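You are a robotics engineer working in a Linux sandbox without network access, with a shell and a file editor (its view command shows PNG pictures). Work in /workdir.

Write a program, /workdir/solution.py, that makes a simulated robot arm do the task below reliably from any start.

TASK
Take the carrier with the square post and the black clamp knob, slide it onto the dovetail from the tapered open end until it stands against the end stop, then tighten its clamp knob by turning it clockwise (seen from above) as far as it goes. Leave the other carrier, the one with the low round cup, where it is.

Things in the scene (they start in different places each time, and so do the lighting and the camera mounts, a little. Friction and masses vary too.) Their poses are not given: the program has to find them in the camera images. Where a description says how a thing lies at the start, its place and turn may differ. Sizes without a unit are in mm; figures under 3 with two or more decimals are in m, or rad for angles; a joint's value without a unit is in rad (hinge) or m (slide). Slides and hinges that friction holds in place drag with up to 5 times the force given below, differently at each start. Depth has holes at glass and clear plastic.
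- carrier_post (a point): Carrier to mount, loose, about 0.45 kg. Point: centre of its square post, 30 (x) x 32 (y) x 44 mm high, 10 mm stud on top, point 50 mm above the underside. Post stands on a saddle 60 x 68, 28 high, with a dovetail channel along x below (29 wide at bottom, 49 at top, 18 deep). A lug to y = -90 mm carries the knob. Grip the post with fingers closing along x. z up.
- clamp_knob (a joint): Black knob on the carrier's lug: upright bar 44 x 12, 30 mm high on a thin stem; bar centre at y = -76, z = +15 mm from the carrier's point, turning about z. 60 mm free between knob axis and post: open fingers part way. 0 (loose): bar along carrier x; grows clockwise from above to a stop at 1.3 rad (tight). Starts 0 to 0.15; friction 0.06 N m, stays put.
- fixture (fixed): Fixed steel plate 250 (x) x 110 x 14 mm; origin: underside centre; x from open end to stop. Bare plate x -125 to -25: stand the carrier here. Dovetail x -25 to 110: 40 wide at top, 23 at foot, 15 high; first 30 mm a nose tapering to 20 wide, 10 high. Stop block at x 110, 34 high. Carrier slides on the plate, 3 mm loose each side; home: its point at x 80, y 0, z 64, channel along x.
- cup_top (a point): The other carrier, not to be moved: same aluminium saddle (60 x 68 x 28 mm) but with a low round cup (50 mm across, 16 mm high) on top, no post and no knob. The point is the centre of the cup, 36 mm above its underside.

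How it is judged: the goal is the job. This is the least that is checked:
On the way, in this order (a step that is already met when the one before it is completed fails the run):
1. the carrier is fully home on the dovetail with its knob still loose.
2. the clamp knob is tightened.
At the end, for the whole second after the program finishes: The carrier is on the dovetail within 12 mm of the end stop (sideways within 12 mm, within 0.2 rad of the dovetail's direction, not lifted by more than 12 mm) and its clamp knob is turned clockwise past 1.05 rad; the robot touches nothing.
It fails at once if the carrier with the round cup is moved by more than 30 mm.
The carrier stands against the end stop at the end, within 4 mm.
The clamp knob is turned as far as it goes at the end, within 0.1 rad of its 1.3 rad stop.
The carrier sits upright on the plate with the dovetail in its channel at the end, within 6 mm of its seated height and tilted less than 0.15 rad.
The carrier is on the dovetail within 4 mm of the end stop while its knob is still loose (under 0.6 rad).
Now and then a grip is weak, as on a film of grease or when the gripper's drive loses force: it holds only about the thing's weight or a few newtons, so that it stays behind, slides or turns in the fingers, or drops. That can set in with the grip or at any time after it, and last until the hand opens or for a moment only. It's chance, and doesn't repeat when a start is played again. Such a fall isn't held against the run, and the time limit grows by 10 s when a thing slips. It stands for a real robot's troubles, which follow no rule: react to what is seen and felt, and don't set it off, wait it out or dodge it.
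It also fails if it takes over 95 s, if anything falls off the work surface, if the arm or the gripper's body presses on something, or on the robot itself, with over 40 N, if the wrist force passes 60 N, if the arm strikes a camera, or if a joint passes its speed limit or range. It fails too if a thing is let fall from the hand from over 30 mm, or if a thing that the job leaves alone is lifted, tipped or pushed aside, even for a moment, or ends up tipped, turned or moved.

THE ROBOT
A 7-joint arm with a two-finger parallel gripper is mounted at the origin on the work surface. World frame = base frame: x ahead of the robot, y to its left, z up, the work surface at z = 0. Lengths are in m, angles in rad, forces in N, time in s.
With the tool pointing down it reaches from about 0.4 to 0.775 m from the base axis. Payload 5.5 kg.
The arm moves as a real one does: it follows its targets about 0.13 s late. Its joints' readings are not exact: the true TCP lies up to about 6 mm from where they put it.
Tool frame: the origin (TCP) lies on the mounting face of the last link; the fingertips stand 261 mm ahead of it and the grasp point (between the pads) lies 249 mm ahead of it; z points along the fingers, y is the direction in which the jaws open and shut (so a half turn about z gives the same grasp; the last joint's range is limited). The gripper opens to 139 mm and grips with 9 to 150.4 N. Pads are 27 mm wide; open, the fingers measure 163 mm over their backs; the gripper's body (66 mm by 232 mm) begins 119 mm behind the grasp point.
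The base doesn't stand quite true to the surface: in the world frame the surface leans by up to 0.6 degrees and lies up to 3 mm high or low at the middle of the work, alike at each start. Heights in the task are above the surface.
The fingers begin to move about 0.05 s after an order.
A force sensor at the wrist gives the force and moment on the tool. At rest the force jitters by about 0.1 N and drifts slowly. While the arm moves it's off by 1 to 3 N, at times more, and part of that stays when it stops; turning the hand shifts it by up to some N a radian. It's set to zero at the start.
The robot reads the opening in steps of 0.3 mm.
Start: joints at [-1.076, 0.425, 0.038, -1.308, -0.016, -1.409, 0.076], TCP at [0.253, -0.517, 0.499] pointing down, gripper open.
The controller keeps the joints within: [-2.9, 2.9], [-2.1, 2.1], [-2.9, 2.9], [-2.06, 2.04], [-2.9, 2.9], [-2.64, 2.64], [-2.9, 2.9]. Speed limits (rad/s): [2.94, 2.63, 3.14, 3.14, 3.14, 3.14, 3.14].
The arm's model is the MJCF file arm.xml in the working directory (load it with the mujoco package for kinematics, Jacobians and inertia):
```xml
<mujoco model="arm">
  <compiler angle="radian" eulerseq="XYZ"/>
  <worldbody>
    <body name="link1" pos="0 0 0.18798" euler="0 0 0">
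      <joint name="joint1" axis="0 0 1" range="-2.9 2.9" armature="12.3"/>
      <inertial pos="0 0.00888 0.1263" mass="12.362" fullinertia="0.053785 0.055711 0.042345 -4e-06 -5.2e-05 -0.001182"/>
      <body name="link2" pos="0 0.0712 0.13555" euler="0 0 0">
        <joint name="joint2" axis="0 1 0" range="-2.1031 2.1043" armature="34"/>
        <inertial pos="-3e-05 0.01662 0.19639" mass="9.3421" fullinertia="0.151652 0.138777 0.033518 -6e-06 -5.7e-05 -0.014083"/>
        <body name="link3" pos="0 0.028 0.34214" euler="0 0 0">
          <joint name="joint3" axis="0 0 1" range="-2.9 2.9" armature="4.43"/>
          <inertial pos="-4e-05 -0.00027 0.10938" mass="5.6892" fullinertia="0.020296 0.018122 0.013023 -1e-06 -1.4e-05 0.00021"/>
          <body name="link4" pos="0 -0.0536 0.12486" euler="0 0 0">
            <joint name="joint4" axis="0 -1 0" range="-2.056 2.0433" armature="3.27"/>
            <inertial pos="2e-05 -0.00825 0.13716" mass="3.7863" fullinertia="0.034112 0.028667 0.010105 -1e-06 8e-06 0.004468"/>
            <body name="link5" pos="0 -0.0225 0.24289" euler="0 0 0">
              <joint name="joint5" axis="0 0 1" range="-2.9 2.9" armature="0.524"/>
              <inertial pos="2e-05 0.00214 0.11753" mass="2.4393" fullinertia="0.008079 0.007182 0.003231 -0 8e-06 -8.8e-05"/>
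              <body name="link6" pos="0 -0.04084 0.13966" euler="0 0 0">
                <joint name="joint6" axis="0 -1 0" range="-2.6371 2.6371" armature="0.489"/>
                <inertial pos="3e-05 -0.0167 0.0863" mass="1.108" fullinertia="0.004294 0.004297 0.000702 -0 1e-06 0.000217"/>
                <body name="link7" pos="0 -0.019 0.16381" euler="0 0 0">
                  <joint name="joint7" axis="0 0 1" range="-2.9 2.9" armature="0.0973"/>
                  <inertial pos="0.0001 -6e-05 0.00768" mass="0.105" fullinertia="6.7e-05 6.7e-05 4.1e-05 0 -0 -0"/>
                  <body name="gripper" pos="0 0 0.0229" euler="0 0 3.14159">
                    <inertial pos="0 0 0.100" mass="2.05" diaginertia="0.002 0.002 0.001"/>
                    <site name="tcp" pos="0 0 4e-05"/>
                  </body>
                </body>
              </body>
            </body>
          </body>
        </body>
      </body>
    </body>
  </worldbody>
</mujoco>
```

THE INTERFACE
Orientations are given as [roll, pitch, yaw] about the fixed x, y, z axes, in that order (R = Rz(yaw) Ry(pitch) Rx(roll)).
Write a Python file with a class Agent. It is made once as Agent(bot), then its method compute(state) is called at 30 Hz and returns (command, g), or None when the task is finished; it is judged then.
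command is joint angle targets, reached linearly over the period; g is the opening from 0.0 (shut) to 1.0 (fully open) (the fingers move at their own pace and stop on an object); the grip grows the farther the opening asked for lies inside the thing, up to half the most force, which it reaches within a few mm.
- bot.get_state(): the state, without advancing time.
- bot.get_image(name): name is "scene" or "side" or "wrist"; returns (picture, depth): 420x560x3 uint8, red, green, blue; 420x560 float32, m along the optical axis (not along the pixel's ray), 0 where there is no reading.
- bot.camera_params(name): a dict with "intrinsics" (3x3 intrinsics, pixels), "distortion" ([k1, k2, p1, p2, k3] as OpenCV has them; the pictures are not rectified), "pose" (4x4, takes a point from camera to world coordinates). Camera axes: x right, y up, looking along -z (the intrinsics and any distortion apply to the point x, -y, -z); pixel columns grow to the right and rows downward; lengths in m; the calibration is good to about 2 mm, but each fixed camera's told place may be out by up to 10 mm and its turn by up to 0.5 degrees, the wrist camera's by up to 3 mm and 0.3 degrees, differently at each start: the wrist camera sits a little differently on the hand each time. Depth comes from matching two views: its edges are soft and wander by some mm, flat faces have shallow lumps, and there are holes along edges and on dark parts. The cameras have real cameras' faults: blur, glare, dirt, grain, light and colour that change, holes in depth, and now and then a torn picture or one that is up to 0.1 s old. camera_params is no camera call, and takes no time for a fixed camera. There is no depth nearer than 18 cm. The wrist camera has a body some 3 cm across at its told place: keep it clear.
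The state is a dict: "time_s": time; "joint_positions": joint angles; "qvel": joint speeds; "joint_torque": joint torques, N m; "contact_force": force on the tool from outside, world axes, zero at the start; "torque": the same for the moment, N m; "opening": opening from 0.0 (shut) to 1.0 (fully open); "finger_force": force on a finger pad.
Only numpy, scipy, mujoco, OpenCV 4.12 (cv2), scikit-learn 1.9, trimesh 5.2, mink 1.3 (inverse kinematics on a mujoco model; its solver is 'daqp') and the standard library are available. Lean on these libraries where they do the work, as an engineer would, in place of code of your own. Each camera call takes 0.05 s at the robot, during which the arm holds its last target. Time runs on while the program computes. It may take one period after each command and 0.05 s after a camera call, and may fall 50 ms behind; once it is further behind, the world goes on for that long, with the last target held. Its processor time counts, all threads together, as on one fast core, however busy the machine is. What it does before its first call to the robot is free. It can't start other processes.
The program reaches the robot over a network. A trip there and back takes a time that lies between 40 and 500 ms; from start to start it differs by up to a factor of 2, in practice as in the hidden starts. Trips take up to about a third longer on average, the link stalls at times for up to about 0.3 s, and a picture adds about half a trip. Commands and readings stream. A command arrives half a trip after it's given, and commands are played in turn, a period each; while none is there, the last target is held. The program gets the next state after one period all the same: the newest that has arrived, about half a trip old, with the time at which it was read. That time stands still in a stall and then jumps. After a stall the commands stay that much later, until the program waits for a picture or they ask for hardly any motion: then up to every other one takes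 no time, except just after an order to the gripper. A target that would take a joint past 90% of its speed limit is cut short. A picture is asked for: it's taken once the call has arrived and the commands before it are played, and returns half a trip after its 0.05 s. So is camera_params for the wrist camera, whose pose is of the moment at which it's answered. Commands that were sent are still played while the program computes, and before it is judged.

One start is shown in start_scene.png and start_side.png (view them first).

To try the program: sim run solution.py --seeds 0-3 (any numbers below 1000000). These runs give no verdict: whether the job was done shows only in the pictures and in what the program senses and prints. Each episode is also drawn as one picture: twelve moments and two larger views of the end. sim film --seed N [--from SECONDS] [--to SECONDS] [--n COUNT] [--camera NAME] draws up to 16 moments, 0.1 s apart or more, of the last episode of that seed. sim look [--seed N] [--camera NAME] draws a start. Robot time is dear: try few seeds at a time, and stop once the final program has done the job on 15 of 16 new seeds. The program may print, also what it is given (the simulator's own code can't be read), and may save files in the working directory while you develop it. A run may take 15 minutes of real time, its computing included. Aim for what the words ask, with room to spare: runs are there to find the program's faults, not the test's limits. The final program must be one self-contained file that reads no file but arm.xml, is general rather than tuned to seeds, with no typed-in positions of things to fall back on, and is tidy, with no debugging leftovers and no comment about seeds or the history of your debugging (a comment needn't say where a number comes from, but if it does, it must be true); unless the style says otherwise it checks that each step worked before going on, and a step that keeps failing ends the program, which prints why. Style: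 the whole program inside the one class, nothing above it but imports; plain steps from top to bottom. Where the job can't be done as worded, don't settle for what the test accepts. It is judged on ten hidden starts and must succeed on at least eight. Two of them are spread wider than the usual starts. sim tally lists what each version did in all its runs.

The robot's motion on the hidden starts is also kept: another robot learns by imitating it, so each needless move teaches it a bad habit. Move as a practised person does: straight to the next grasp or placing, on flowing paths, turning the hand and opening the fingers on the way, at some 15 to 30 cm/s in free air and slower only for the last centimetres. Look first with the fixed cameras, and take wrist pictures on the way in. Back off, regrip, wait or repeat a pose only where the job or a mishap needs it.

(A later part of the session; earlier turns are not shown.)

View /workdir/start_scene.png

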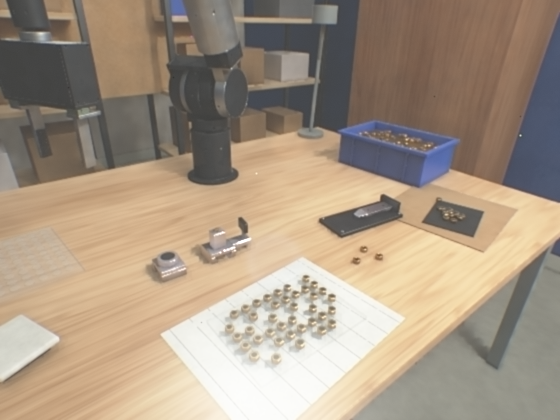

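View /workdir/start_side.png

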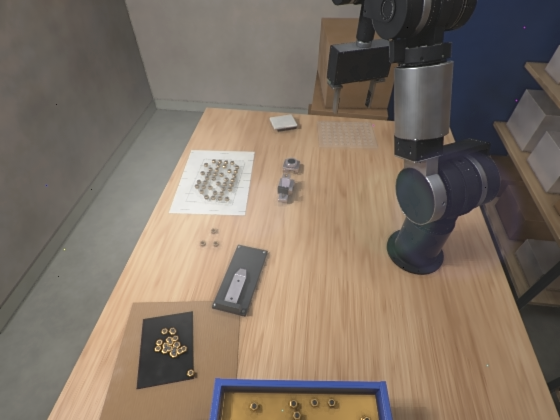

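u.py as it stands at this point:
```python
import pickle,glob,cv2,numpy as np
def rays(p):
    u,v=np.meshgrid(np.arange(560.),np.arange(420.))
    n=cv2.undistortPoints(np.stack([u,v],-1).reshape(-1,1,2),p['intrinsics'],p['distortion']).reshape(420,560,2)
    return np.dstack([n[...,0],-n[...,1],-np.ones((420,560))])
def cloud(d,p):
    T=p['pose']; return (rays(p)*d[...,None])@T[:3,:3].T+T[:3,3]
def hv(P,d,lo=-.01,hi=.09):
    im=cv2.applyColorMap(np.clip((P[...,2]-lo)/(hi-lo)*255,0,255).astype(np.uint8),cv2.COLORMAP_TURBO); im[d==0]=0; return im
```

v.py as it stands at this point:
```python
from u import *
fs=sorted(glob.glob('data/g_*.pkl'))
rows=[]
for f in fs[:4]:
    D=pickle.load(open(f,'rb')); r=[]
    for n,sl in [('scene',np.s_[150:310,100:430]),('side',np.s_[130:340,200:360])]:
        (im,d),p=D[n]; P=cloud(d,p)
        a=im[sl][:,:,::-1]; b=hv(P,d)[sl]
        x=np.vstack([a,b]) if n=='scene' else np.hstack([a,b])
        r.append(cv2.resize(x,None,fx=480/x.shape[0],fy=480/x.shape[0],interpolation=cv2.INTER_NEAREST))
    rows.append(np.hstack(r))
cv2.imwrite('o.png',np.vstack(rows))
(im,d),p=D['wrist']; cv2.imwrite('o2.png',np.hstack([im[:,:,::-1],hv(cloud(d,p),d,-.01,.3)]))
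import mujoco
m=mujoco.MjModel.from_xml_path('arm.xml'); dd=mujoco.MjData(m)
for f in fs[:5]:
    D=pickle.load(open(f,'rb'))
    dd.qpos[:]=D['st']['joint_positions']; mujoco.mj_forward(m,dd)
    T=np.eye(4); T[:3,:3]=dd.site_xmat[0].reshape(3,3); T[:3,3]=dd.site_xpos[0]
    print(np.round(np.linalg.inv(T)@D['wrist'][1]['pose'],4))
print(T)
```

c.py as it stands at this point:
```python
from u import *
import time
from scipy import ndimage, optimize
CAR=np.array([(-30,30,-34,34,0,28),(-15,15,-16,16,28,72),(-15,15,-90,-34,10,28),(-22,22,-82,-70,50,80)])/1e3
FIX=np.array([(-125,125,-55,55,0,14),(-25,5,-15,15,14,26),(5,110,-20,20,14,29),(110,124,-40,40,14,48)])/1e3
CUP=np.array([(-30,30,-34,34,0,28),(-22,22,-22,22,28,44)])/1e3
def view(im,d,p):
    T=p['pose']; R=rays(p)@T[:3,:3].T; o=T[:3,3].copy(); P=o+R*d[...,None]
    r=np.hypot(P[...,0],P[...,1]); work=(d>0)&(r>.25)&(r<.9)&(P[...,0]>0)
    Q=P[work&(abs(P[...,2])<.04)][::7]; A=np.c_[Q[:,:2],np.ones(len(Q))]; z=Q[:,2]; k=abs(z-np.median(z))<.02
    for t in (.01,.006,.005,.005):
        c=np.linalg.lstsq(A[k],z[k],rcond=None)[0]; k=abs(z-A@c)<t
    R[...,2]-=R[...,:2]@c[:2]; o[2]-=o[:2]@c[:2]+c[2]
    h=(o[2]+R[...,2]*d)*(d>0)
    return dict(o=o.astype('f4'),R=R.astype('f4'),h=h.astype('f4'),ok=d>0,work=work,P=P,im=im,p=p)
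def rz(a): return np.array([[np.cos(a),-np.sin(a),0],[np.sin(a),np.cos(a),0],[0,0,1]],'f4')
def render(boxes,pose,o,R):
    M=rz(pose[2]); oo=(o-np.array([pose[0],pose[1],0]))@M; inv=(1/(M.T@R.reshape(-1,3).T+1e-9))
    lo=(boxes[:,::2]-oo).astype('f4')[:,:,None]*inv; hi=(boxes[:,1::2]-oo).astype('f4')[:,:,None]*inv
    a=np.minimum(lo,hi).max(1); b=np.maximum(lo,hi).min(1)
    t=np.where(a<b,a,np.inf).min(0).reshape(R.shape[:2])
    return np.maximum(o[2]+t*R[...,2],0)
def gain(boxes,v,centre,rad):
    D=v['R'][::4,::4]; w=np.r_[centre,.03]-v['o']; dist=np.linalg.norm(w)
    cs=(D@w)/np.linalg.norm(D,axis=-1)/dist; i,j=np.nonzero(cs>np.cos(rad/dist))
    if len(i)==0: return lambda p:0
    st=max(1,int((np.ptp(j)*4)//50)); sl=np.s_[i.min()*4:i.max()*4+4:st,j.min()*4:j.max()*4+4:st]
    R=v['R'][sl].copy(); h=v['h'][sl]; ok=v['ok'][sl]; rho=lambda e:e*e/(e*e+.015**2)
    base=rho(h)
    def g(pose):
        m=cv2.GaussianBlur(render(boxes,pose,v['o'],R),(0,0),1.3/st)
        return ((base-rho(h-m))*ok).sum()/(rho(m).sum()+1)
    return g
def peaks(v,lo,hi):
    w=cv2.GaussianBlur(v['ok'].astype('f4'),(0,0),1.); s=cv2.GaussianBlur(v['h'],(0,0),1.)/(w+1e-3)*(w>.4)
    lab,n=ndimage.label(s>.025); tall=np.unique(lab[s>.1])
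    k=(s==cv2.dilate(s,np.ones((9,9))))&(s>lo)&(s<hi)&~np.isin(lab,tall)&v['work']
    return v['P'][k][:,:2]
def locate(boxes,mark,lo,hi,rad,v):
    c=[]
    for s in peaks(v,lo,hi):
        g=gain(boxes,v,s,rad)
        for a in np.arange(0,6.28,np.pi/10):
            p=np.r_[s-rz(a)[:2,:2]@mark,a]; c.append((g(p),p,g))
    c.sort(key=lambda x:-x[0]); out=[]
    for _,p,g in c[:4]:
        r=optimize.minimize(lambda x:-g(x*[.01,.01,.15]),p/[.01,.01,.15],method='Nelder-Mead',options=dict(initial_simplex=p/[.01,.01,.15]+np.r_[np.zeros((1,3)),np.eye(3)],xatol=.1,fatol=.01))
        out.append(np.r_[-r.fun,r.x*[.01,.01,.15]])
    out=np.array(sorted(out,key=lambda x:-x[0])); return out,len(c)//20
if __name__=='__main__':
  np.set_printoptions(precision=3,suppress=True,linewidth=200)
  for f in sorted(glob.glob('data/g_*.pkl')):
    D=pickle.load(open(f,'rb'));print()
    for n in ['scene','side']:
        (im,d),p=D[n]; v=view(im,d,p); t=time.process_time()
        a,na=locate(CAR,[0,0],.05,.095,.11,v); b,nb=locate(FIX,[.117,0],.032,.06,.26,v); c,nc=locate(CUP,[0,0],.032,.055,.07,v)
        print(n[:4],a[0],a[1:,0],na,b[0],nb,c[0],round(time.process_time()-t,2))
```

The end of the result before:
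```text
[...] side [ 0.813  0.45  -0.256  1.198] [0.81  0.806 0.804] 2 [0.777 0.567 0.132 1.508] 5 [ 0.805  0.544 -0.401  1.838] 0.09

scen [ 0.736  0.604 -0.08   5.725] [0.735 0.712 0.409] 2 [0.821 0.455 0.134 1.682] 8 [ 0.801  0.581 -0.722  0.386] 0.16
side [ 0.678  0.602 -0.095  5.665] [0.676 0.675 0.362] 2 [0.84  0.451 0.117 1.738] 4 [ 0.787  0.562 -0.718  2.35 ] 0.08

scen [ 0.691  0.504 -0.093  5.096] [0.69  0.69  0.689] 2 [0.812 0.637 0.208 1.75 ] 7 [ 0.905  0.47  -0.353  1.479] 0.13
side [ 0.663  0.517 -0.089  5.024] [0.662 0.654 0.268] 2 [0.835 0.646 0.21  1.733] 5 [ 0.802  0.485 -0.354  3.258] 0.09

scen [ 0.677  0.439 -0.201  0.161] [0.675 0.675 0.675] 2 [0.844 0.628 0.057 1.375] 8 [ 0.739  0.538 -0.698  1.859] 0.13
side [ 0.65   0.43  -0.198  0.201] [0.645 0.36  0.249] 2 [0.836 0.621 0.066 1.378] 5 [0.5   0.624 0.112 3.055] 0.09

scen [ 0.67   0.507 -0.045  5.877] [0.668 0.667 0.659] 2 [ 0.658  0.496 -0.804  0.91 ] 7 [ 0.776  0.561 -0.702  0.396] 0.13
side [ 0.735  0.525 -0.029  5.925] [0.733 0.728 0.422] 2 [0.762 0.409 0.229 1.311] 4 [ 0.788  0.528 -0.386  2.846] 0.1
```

```bash
cd /workdir; cat > probe.py <<'E'
import numpy as np, pickle, time, mujoco, mink
exec(open('/workdir/u.py').read()); exec(open('/workdir/c.py').read().replace('from u import *','').split("if __name__")[0])
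class Agent:
    def __init__(s,bot):
        s.bot=bot; s.m=mujoco.MjModel.from_xml_path('arm.xml'); s.cfg=mink.Configuration(s.m)
        s.task=mink.FrameTask('tcp','site',1.,.5); s.post=mink.PostureTask(s.m,[0,0,.003,0,0,0,0]); s.post.set_target(np.zeros(7)); s.lim=[mink.ConfigurationLimit(s.m,min_distance_from_limits=.05)]
        s.gen=s.run(); s.g=1.; s.log=[]; s.pics=[]
    def compute(s,st):
        s.st=st; r=next(s.gen,None); s.log.append((st,s.cfg.q.copy(),s.p.copy(),s.tag))
        if r is None: pickle.dump((s.log,s.pics,s.info),open('/workdir/data/p_%d.pkl'%time.time_ns(),'wb'))
        return r
    def cmd(s,p,a):
        s.p=np.array(p); s.a=a; R=rz(a).astype(float)@np.diag([1,-1,-1.])
        s.task.set_target(mink.SE3.from_rotation_and_translation(mink.SO3.from_matrix(R),s.p+[0,0,.249]))
        for _ in range(2): s.cfg.integrate_inplace(mink.solve_ik(s.cfg,[s.task,s.post],1.,'daqp',damping=1e-4,limits=s.lim),1.)
        return s.cfg.q.copy(),s.g
    def go(s,p,a,T):
        p0,a0=s.p.copy(),s.a
        for u in np.linspace(0,1,int(T*30)+1)[1:]:
            u=u**3*(10-15*u+6*u*u); yield s.cmd(p0+(np.array(p)-p0)*u,a0+(a-a0)*u)
    def wait(s,n):
        for _ in range(n): yield s.cmd(s.p,s.a)
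    def pic(s,name):
        yield from s.wait(6)
        im,d=s.bot.get_image('wrist'); st=s.bot.get_state(); s.pics.append((name,im,d,s.bot.camera_params('wrist'),st,s.cfg.q.copy()))
    def run(s):
        s.tag=''; s.cfg.update(s.st['joint_positions']); T=s.cfg.get_transform_frame_to_world('tcp','site').as_matrix()
        s.p=T[:3,3]-[0,0,.249]; s.a=np.arctan2(T[1,0],T[0,0])
        v=view(*s.bot.get_image('side'),s.bot.camera_params('side'))
        c=locate(CAR,[0,0],.05,.095,.11,v)[0][0,1:]; f=locate(FIX,[.117,0],.032,.06,.26,v)[0][0,1:]; s.info=(c,f); print(c,f)
        az=np.arctan2(c[1],c[0]); a=az+(c[2]-np.pi/2-az+np.pi)%(2*np.pi)-np.pi
        s.g=.55
        yield from s.go([c[0],c[1],.13],a,3); yield from s.pic('c13')
        yield from s.go([c[0],c[1],.105],a,.6); yield from s.pic('c10')
        yield from s.go([c[0],c[1],.105],a+(1.57 if a<az else -1.57),1.5); yield from s.pic('c10r')
        af=f[2]-np.pi/2; F=lambda x,y,z:np.r_[f[:2],0]+rz(f[2])@[x,y,z]
        s.g=.22
        yield from s.go(F(-.075,0,.105),af,3); yield from s.pic('f10')
        yield from s.go(F(.08,-.076,.12),af+1.57,1.7); yield from s.pic('fk')
        s.g=0
        yield from s.go(F(-.075,0,.045),af,2); yield from s.wait(10); yield from s.pic('f4')
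        s.tag='press'; f0=s.st['contact_force'].copy()
        while s.st['contact_force'][2]-f0[2]<8 and s.p[2]>.01: yield s.cmd(s.p-[0,0,.005/30],s.a)
        yield from s.wait(25)
        yield from s.go(s.p+[0,0,.02],s.a,1)
E
sim run probe.py --seeds 0-2; ls pics
cat > v.py <<'E'
from u import *
for i,f in enumerate(sorted(glob.glob('data/p_*.pkl'))):
    log,pics,info=pickle.load(open(f,'rb'))
    r=[np.hstack([im[:300,:,::-1],hv(cloud(d,p),d)[:300]]) for n,im,d,p,st,q in pics]
    cv2.imwrite(f'o{i}.png',np.vstack(r))
    L=[l for l in log if l[3]=='press']
    for l in L[-90:-25:3]: print(round(l[0]['time_s'],2),np.round(l[2][2]*1e3,2),np.round(l[0]['contact_force'],1),np.round((l[0]['joint_positions']-l[1])*1e3,1))
    print()
E
python v.py
```

```text
seed 0: ran (26.2 s, 0.12 s of it while the program computed)
  peaks (forces smoothed over 0.04 s; joint_speed as a share of its limit): {'wrist_N': 54.63, 'joint_speed': 0.59}
  printed:
    [ 0.39726354 -0.44382695  2.62707363] [0.54100447 0.1358402  1.26519652]
seed 1: stopped at 25.03 s: the force at the wrist passed 60 N (25.03 s, 0.12 s of it while the program computed)
  peaks (forces smoothed over 0.04 s; joint_speed as a share of its limit): {'wrist_N': 60.1, 'joint_speed': 0.59}
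  printed:
    [ 0.45485992 -0.46943223  2.97356083] [0.44836683 0.17118499 1.8608671 ]
seed 2: stopped at 24.72 s: the force at the wrist passed 60 N (24.72 s, 0.12 s of it while the program computed)
  peaks (forces smoothed over 0.04 s; joint_speed as a share of its limit): {'wrist_N': 60.13, 'joint_speed': 0.59}
  printed:
    [ 0.48811454 -0.40235299  0.09328975] [0.50022281 0.2121277  1.33651649]
seed 0 drawn, picture: /workdir/pics/film_15_0.png
seed 1 drawn, picture: /workdir/pics/film_15_1.png
seed 2 drawn, picture: /workdir/pics/film_15_2.png
3 run
film_15_0.png
film_15_1.png
film_15_2.png
21.67 27.0 [-6.2 -1.1 -0.1] [ 0.  -3.1 -0.   1.7  0.  -4.7 -0. ]
21.76 26.5 [-6.2 -1.   0.2] [ 0.  -3.1 -0.   1.7  0.  -4.8 -0. ]
21.86 26.0 [-6.1 -1.4  0.2] [ 0.  -3.1 -0.   1.7  0.  -4.8 -0. ]
21.97 25.5 [-6.4 -1.2  0.2] [ 0.  -3.1 -0.   1.6  0.  -4.7 -0. ]
22.06 25.0 [-6.3 -1.2  0.2] [ 0.  -3.1 -0.   1.7  0.  -4.8 -0. ]
22.16 24.5 [-6.4 -1.2 -0. ] [ 0.  -3.2 -0.   1.7  0.  -4.8 -0. ]
22.26 24.0 [-6.4 -1.3  0.2] [ 0.  -3.2 -0.   1.7  0.  -4.8 -0. ]
22.36 23.5 [-6.4 -1.   0.2] [ 0.  -3.2 -0.   1.7  0.  -4.8 -0. ]
22.46 23.0 [-6.3 -1.   0.1] [ 0.  -3.2 -0.   1.6  0.  -4.8 -0. ]
22.56 22.5 [-6.3 -1.4  0.1] [ 0.  -3.2 -0.   1.6  0.  -4.8 -0. ]
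22.66 22.0 [-6.4 -1.3  0.1] [ 0.  -3.2 -0.   1.6  0.  -4.8 -0. ]
22.76 21.5 [-7.3 -0.9  6.7] [ 0.  -3.2 -0.   1.7  0.  -4.9 -0. ]
22.86 21.5 [-10.    0.6  20.5] [ 0.  -3.1 -0.   1.7 -0.  -4.8 -0. ]
22.96 21.5 [-12.9   1.2  30.6] [ 0.  -3.  -0.   1.7 -0.  -4.8 -0. ]
23.07 21.5 [-16.    1.7  44. ] [ 0.  -2.9 -0.1  1.8 -0.  -4.8 -0. ]
23.16 21.5 [-17.9   2.3  52.7] [ 0.  -2.8 -0.1  1.8 -0.  -4.8 -0. ]
23.26 21.5 [-18.3   2.2  53.1] [ 0.1 -2.8 -0.1  1.8 -0.  -4.8 -0. ]
23.36 21.5 [-18.4   2.2  53.3] [ 0.1 -2.8 -0.1  1.8 -0.  -4.8 -0. ]
23.46 21.5 [-18.4   2.3  53.4] [ 0.1 -2.8 -0.1  1.8 -0.  -4.8 -0. ]
23.56 21.5 [-18.4   2.2  53.3] [ 0.1 -2.8 -0.1  1.8 -0.  -4.8 -0. ]
23.67 21.55 [-18.4   2.2  53.1] [ 0.1 -2.7 -0.1  1.8 -0.  -4.7 -0. ]
23.76 22.21 [-18.3   2.2  53.2] [ 0.1 -1.7 -0.1  1.3  0.  -3.2 -0. ]
```

View /workdir/o0.png

View /workdir/pics/film_15_0.png

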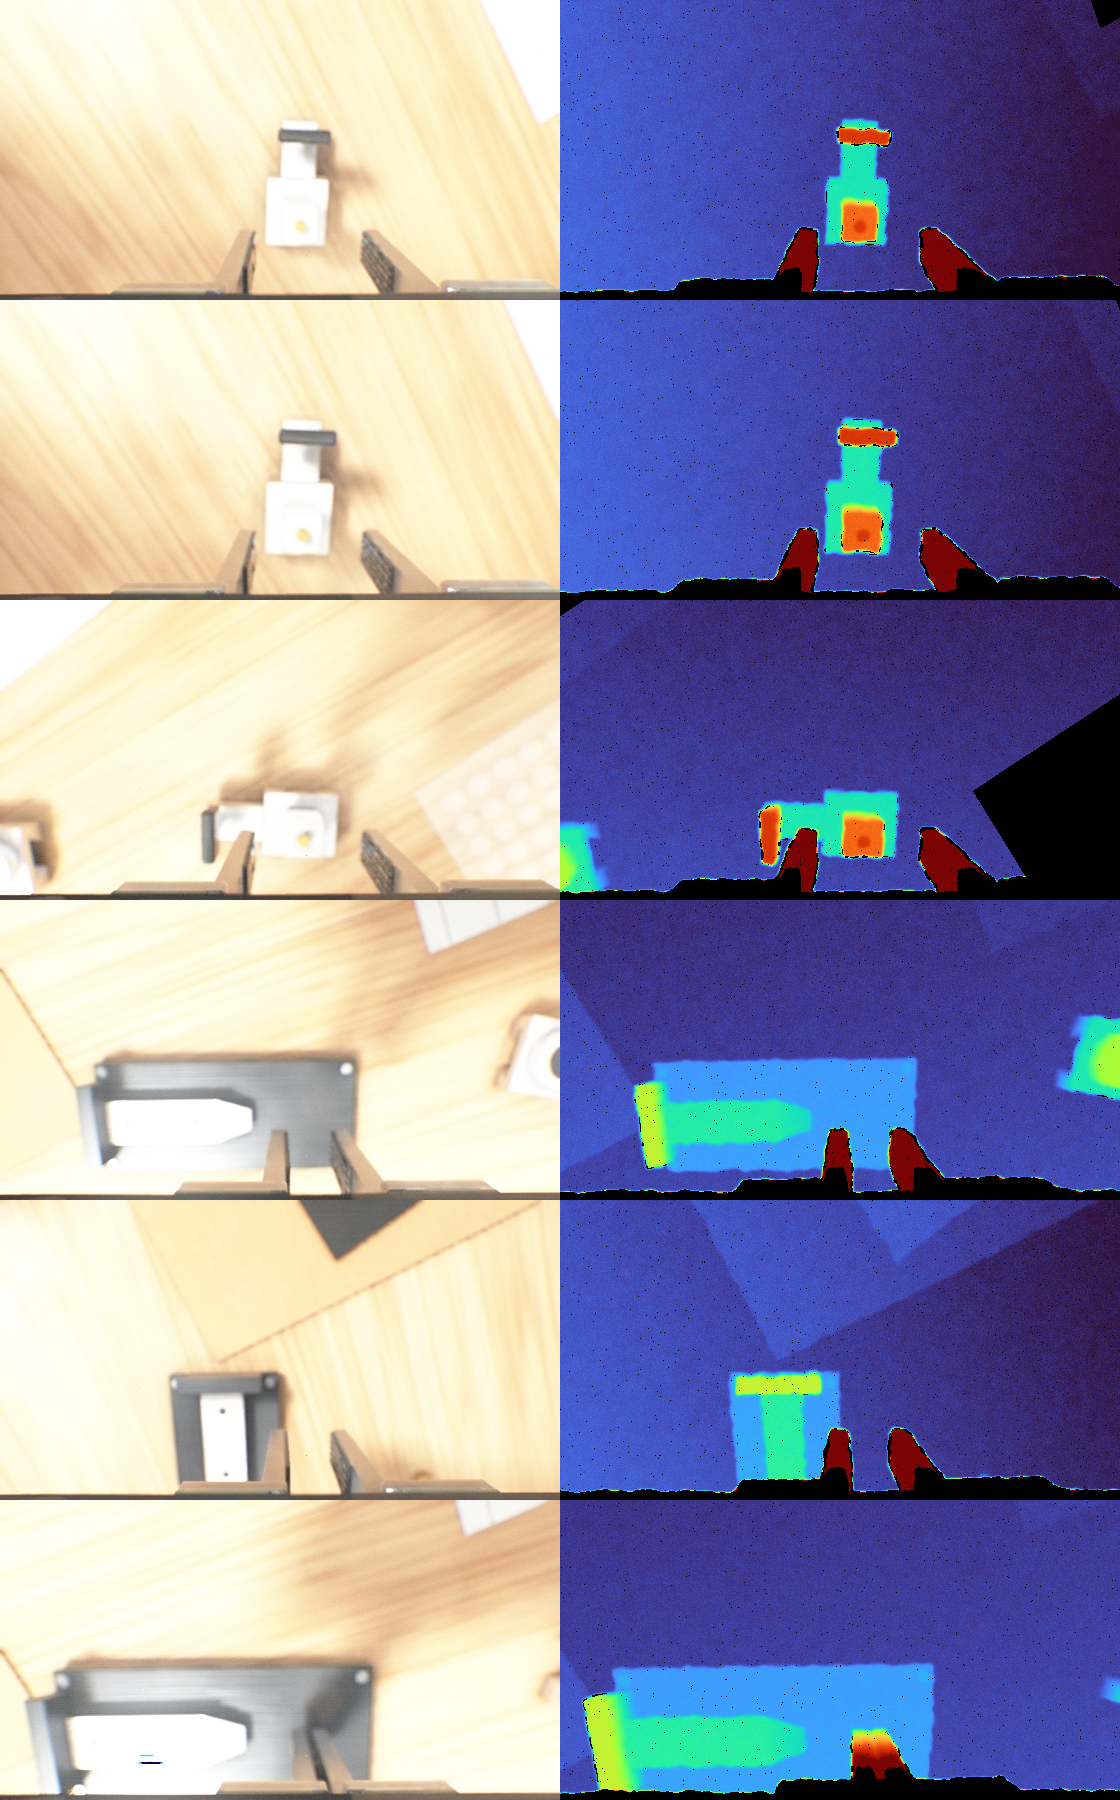

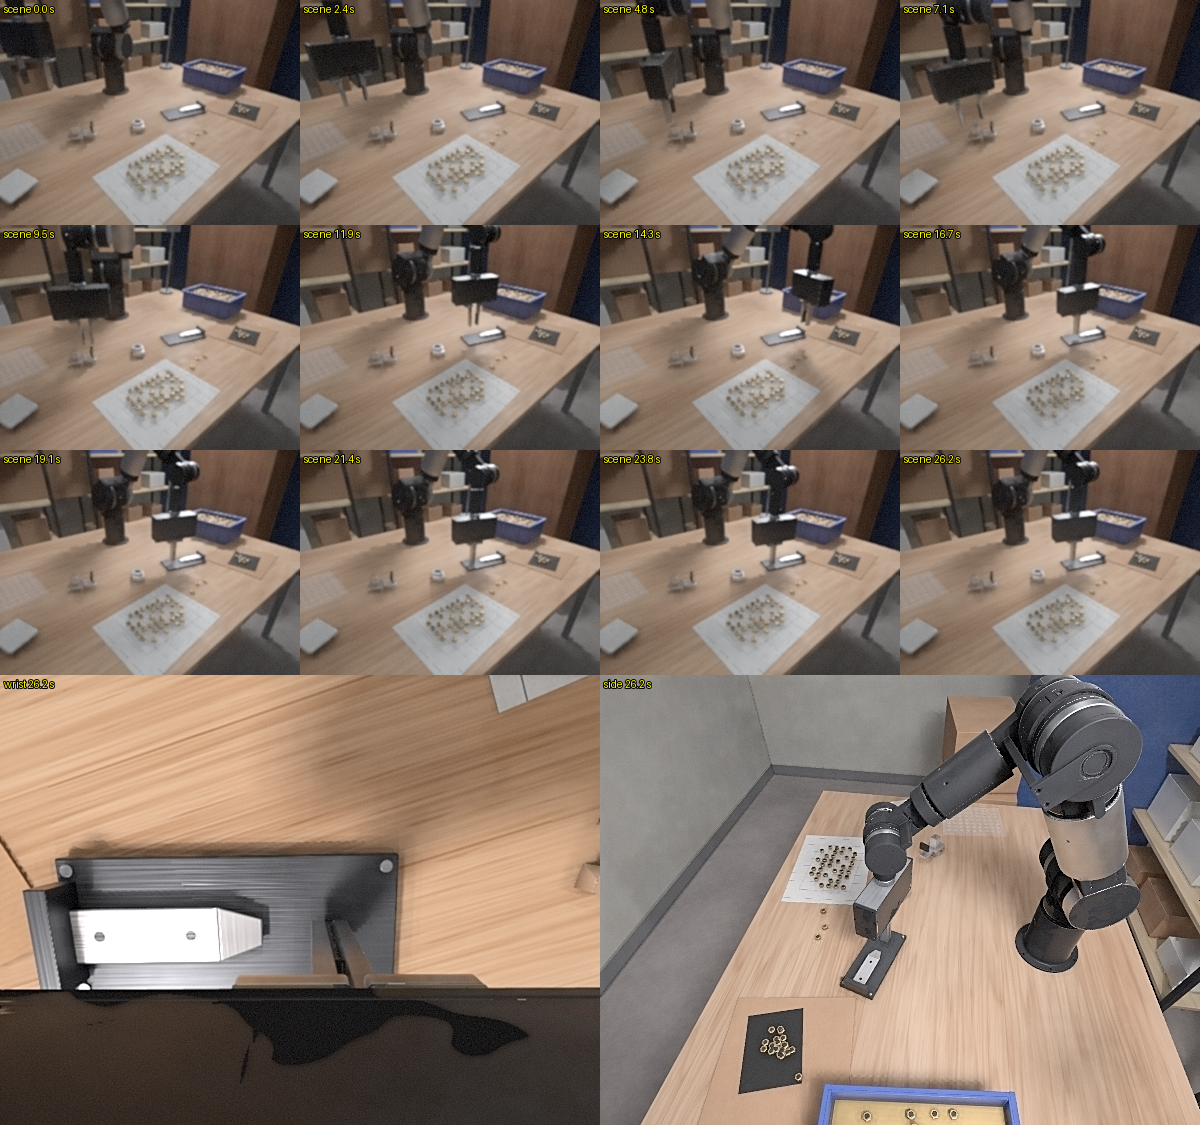

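```bash
cd /workdir; cat > v.py <<'E'
from u import *
np.set_printoptions(precision=4,suppress=True,linewidth=200)
def ana(n,d,p):
    T=p['pose']; r=rays(p); R=r@T[:3,:3].T; dt=-T[2,3]/R[...,2]
    k=(d>0)&(abs(d/dt-1)<.06); u,v=r[...,0],r[...,1]
    A=np.stack([u*0+1,u,v,u*u,u*v,v*v],-1)[k]; e=(d-dt)[k]*1e3; kk=np.ones(len(e),bool)
    for t in (6,3,2,2,2):
        c=np.linalg.lstsq(A[kk],e[kk],rcond=None)[0]; kk=abs(e-A@c)<t*(dt[210,280]/.35)**2
    print(n,'dist %.3f'%dt[210,280],np.round(c,1),'rel%',np.round(c[:3]/dt[210,280]/10,2),'sd %.2f'%(e-A@c)[kk].std())
for f in sorted(glob.glob('data/g_*.pkl')):
    D=pickle.load(open(f,'rb')); ana('start',D['wrist'][0][1],D['wrist'][1])
log,pics,info=pickle.load(open(sorted(glob.glob('data/p_*.pkl'))[0],'rb'))
out=[]
for n,im,d,p,st,q in pics:
    ana(n,d,p); print('    ',(st['joint_positions']-q)*1e3, st['contact_force'])
for i,sl in [(1,np.s_[110:290,220:400]),(2,np.s_[130:310,180:360]),(4,np.s_[140:320,150:330])]:
    n,im,d,p,st,q=pics[i]
    out.append(cv2.resize(np.vstack([(255*(im[sl][:,:,::-1]/255.)**2.5).astype('u1'),hv(cloud(d,p),d,-.01,.12)[sl]]),None,fx=3.5,fy=3.5,interpolation=0))
cv2.imwrite('o.png',np.hstack(out))
E
python v.py
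```

View /workdir/o.png

```text
start dist 0.493 [ 4.  -0.5  6.6  0.1  0.4 -2.4] rel% [ 0.81 -0.1   1.35] sd 0.96
start dist 0.493 [ 8.8 -2.1  6.2 -0.   0.7 -3.1] rel% [ 1.78 -0.42  1.26] sd 0.96
start dist 0.493 [ 1.9 -3.7  6.5  0.   1.5 -2.4] rel% [ 0.38 -0.74  1.33] sd 0.97
start dist 0.493 [ 0.8 -1.4  7.8 -0.   0.6 -3.1] rel% [ 0.17 -0.28  1.58] sd 0.95
start dist 0.493 [ 4.1 -2.   7.  -0.   0.8 -2.9] rel% [ 0.83 -0.4   1.41] sd 0.96
start dist 0.493 [ 5.3 -2.7  6.1 -0.   0.9 -3. ] rel% [ 1.08 -0.54  1.23] sd 0.96
start dist 0.493 [ 4.1 -3.1  7.6  0.1  1.3 -2.8] rel% [ 0.84 -0.64  1.54] sd 0.95
start dist 0.493 [-0.3 -1.6  8.1 -0.   0.4 -3.2] rel% [-0.06 -0.33  1.64] sd 0.95
start dist 0.493 [ 4.4 -3.9  6.7  0.   1.6 -2.9] rel% [ 0.89 -0.78  1.36] sd 0.96
start dist 0.493 [ 5.7 -3.   4.4 -0.1  1.1 -2.1] rel% [ 1.15 -0.6   0.89] sd 0.96
start dist 0.493 [ 4.6 -1.3  6.4  0.1  0.5 -3. ] rel% [ 0.93 -0.26  1.29] sd 0.95
start dist 0.493 [ 3.5 -4.6  6.8  0.   1.9 -2.6] rel% [ 0.72 -0.94  1.37] sd 0.96
c13 dist 0.369 [ 4.1  7.7 -0.3 -0.1 -3.6 -0.5] rel% [ 1.12  2.07 -0.07] sd 0.78
     [-0.1077 -0.0349  0.2235 -0.1162 -0.2019  0.5911  0.1392] [ -9.1314 -11.1455  -0.0145]
c10 dist 0.343 [ 3.4  6.9 -0.1 -0.1 -3.1 -0.4] rel% [ 1.    2.   -0.02] sd 0.74
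     [-0.0409  1.0285  0.0219  0.1327 -0.0282 -0.0634  0.0099] [ -8.9401 -11.1822   0.0562]
c10r dist 0.343 [ 4.2  1.3  5.2 -0.4  0.3 -2.9] rel% [1.22 0.37 1.52] sd 0.73
     [ 0.0076 -0.3198 -0.93    0.2959  0.9268 -0.0885 -0.6199] [-4.8902 -0.6574 -0.0289]
f10 dist 0.343 [ 3.   1.3  6.9 -1.1 -4.  -4.7] rel% [0.88 0.39 2.02] sd 0.79
     [-0.4609 -0.154   0.0824 -0.1251 -0.1438  0.0403  0.4131] [-6.0479 -1.4173 -0.1084]
fk dist 0.359 [ 3.2  5.7  2.9  2.3 -3.4 -8. ] rel% [0.91 1.59 0.82] sd 0.97
     [-0.0205 -0.3538  0.7111 -0.3955 -0.7532  0.0546  0.4661] [ -8.2782 -12.8529  -0.0952]
f4 dist 0.281 [  1.4   2.   12.2  -0.1  -5.7 -12.5] rel% [0.5  0.72 4.33] sd 0.63
     [ 0.1199  0.0189 -0.3852  0.1583  0.3705 -0.0663 -0.3038] [-6.2386 -1.4517 -0.1112]
```

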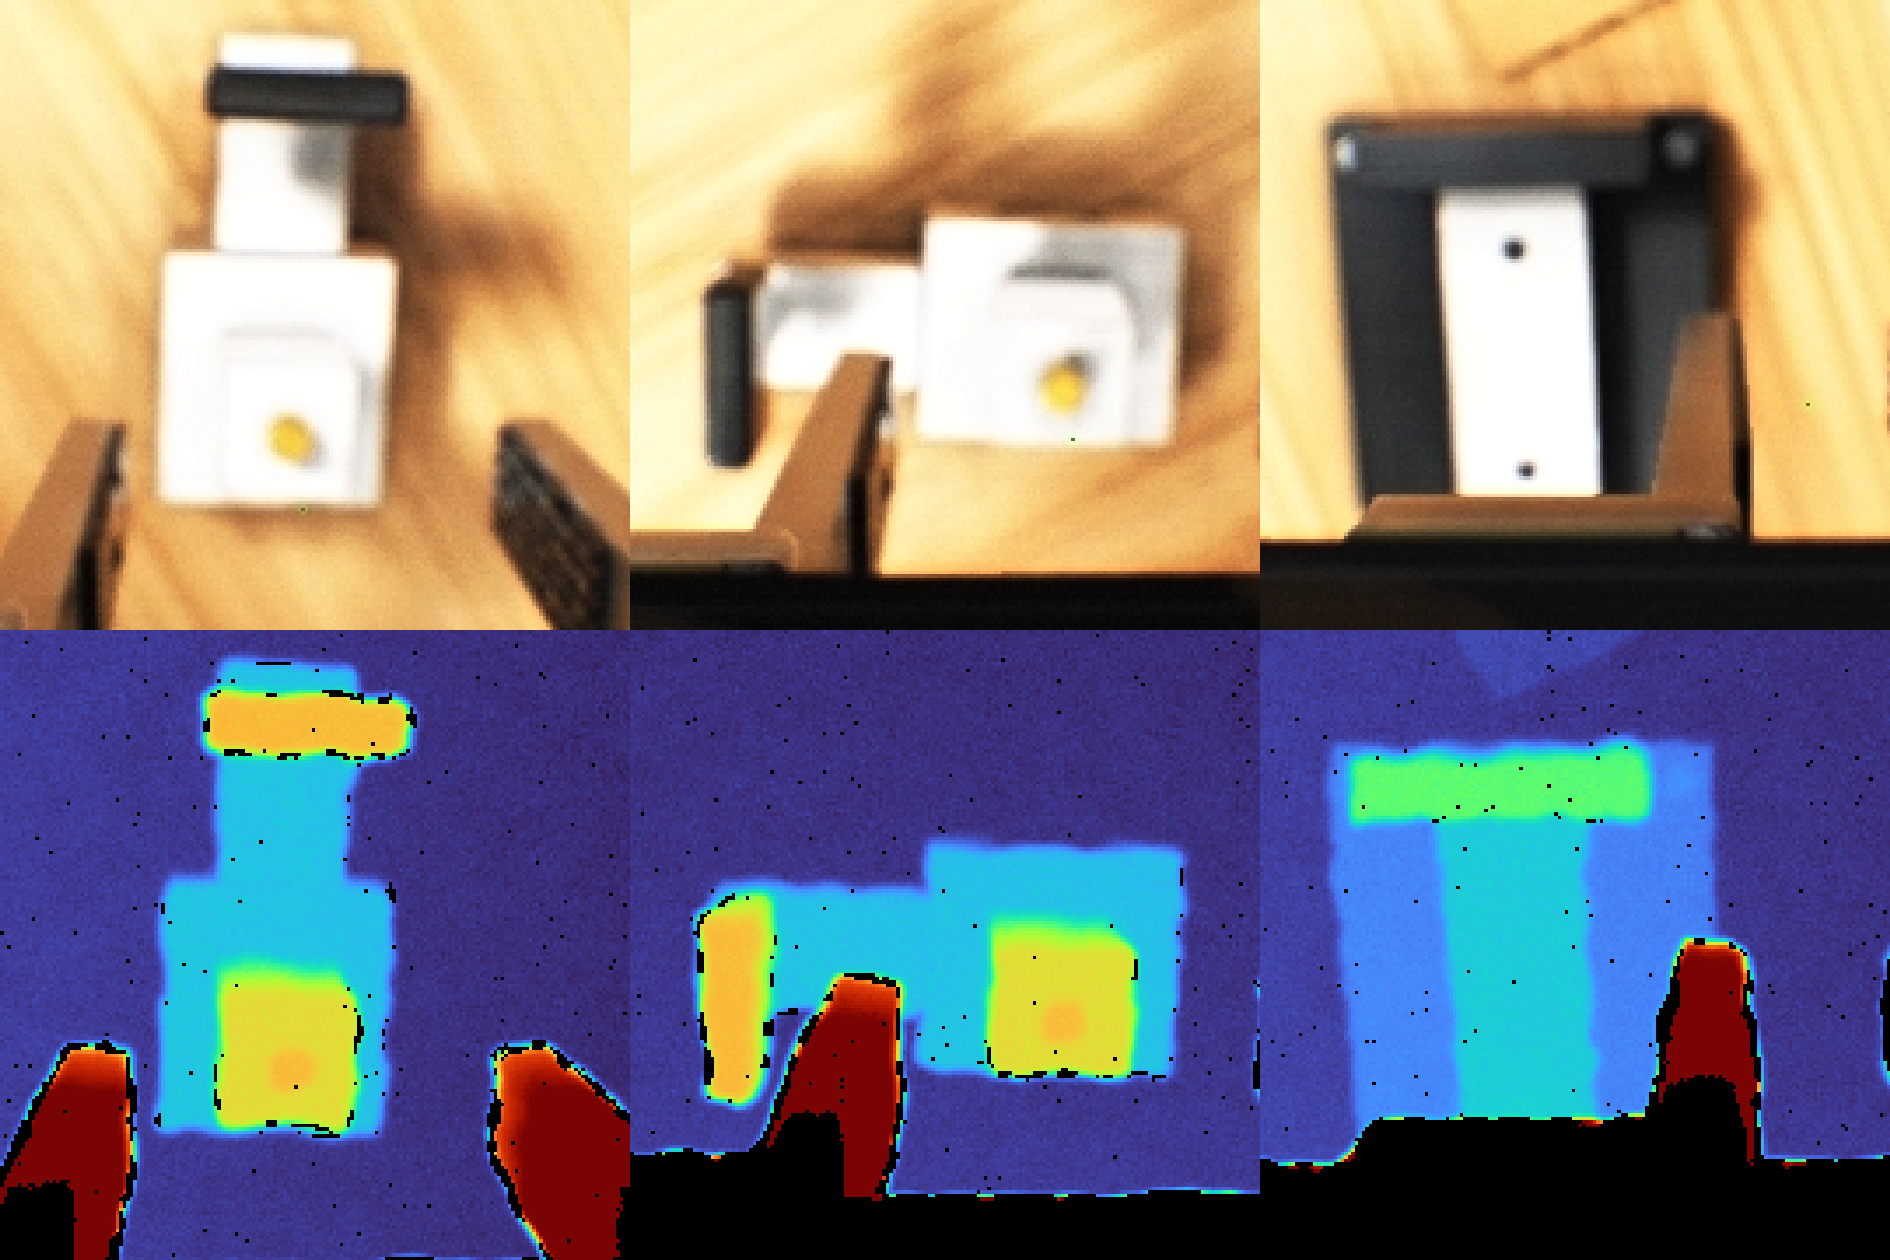

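```bash
cd /workdir; cat > v.py <<'E'
from u import *
import mujoco
np.set_printoptions(precision=1,suppress=True,linewidth=200)
log,pics,info=pickle.load(open(sorted(glob.glob('data/p_*.pkl'))[0],'rb'))
def lev(d,p):
    P=cloud(d,p); Q=P[(d>0)&(abs(P[...,2])<.012)]; A=np.c_[Q[:,:2],np.ones(len(Q))]; k=np.ones(len(Q),bool)
    for t in (4,2,1.5,1.5): c=np.linalg.lstsq(A[k],Q[k,2],rcond=None)[0]; k=abs(Q[:,2]-A@c)<t/1e3
    P[...,2]-=P[...,:2]@c[:2]+c[2]; return P[d>0]*1e3
def rect(P,z,c,r,tol=2):
    Q=P[(abs(P[:,2]-z)<tol)&(np.hypot(*(P[:,:2]-c).T)<r)]
    from sklearn.cluster import DBSCAN
    l=DBSCAN(2.,min_samples=8).fit_predict(Q); Q=Q[l==np.bincount(l[l>=0]).argmax()]
    print(z,'z=%.1f'%np.median(Q[:,2]),cv2.minAreaRect(Q[:,:2].astype('f4')))
c,f=info
P=lev(*pics[1][2:4]); 
rect(P,28,c[:2]*1e3,110); rect(P,72,c[:2]*1e3,30); rect(P,80,c[:2]*1e3,110)
kd=np.array([np.sin(c[2]),-np.cos(c[2])]); rect(P,28,c[:2]*1e3+kd*60,22)
P=lev(*pics[4][2:4]); rect(P,48,f[:2]*1e3,140);rect(P,29,f[:2]*1e3,140)
P=lev(*pics[3][2:4]); rect(P,48,f[:2]*1e3,140);rect(P,29,f[:2]*1e3,140);rect(P,14,f[:2]*1e3,150)
C=np.array([[9e-4,.9732,.2301,.0828],[1,-.0011,9e-4,-.0197],[.0011,.2301,-.9732,.0203],[0,0,0,1]])
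img=np.full((900,1500,3),255,'u1')
for j,i in enumerate([1,3]):
    n,im,d,p,st,q=pics[i]; P=cloud(d,dict(p,pose=C))[d>0]*1e3; P=P[P[:,2]<270]; print(st['opening']*139)
    for x,y,z in P:
        cv2.circle(img,(int(400+y*5),int(j*450+(z-185)*5)),1,(255,0,0) if x>12 else (0,0,255),-1)
        cv2.circle(img,(int(1150+y*5),int(j*450+200-x*5)),1,(255,0,0) if z>235 else (0,0,255),-1)
cv2.imwrite('o.png',img)
for f in sorted(glob.glob('data/g_*.pkl')):
    (im,d),p=pickle.load(open(f,'rb'))['wrist']; P=cloud(d,dict(p,pose=C))*1e3
    k=(d>0)&(P[...,2]<262); k=cv2.erode(k.astype('u1'),np.ones((5,5)))>0; Q=P[k]
    o=[]
    for s in (-1,1):
        q=Q[(Q[:,1]*s>0)&(Q[:,2]>215)&(Q[:,2]<245)]; o+=[np.percentile(q[:,0],85),np.median(q[q[:,0]<5,1]),np.median(q[q[:,0]>np.percentile(q[:,0],85)-1,1])]
    print(np.array(o))
E
python v.py
```

View /workdir/o.png

```text
28 z=28.1 ((403.3691711425781, -426.2616271972656), (98.74966430664062, 58.388519287109375), 59.02048873901367)
72 z=72.4 ((395.33648681640625, -441.3946533203125), (31.2904052734375, 28.97301483154297), 57.198394775390625)
80 z=80.1 ((435.02459716796875, -377.026123046875), (9.910996437072754, 39.36894989013672), 58.988155364990234)
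28 z=28.2 ((422.2978820800781, -397.3330078125), (28.53023338317871, 33.067413330078125), 62.62386703491211)
48 z=47.9 ((574.949462890625, 244.535888671875), (15.367745399475098, 74.06245422363281), 73.37342834472656)
29 z=29.3 ((558.4569091796875, 191.53402709960938), (86.55339813232422, 38.27474594116211), 73.53482055664062)
48 z=47.4 ((573.9658203125, 246.27166748046875), (15.24682331085205, 73.08134460449219), 71.61627960205078)
29 z=28.7 ((555.374755859375, 183.0355224609375), (119.49732208251953, 45.69844436645508), 74.29408264160156)
14 z=13.7 ((539.526123046875, 133.80165100097656), (247.2394561767578, 110.07125091552734), 73.35005950927734)
76.58930064888249
30.569978370583996
[ 11.2 -68.7 -73.1  11.   70.   73.7]
[ 13.2 -69.5 -74.1  13.5  69.9  73. ]
[ 11.6 -68.7 -72.6  10.3  69.2  71.3]
[ 13.3 -69.6 -74.3  13.9  68.8  72.4]
[ 11.8 -71.3 -77.5  12.2  67.1  71.7]
[ 15.1 -68.6 -73.   14.7  69.9  73.2]
[ 12.7 -70.1 -75.4  12.6  68.8  72.9]
[ 12.7 -68.6 -73.8  13.4  69.9  72.8]
[ 12.4 -70.5 -75.5  11.9  68.3  71.6]
[ 13.6 -68.7 -73.   12.6  71.   73.9]
[ 11.6 -71.3 -76.6  11.4  67.2  71.5]
[ 10.9 -68.1 -73.3  10.5  70.1  73.4]
```

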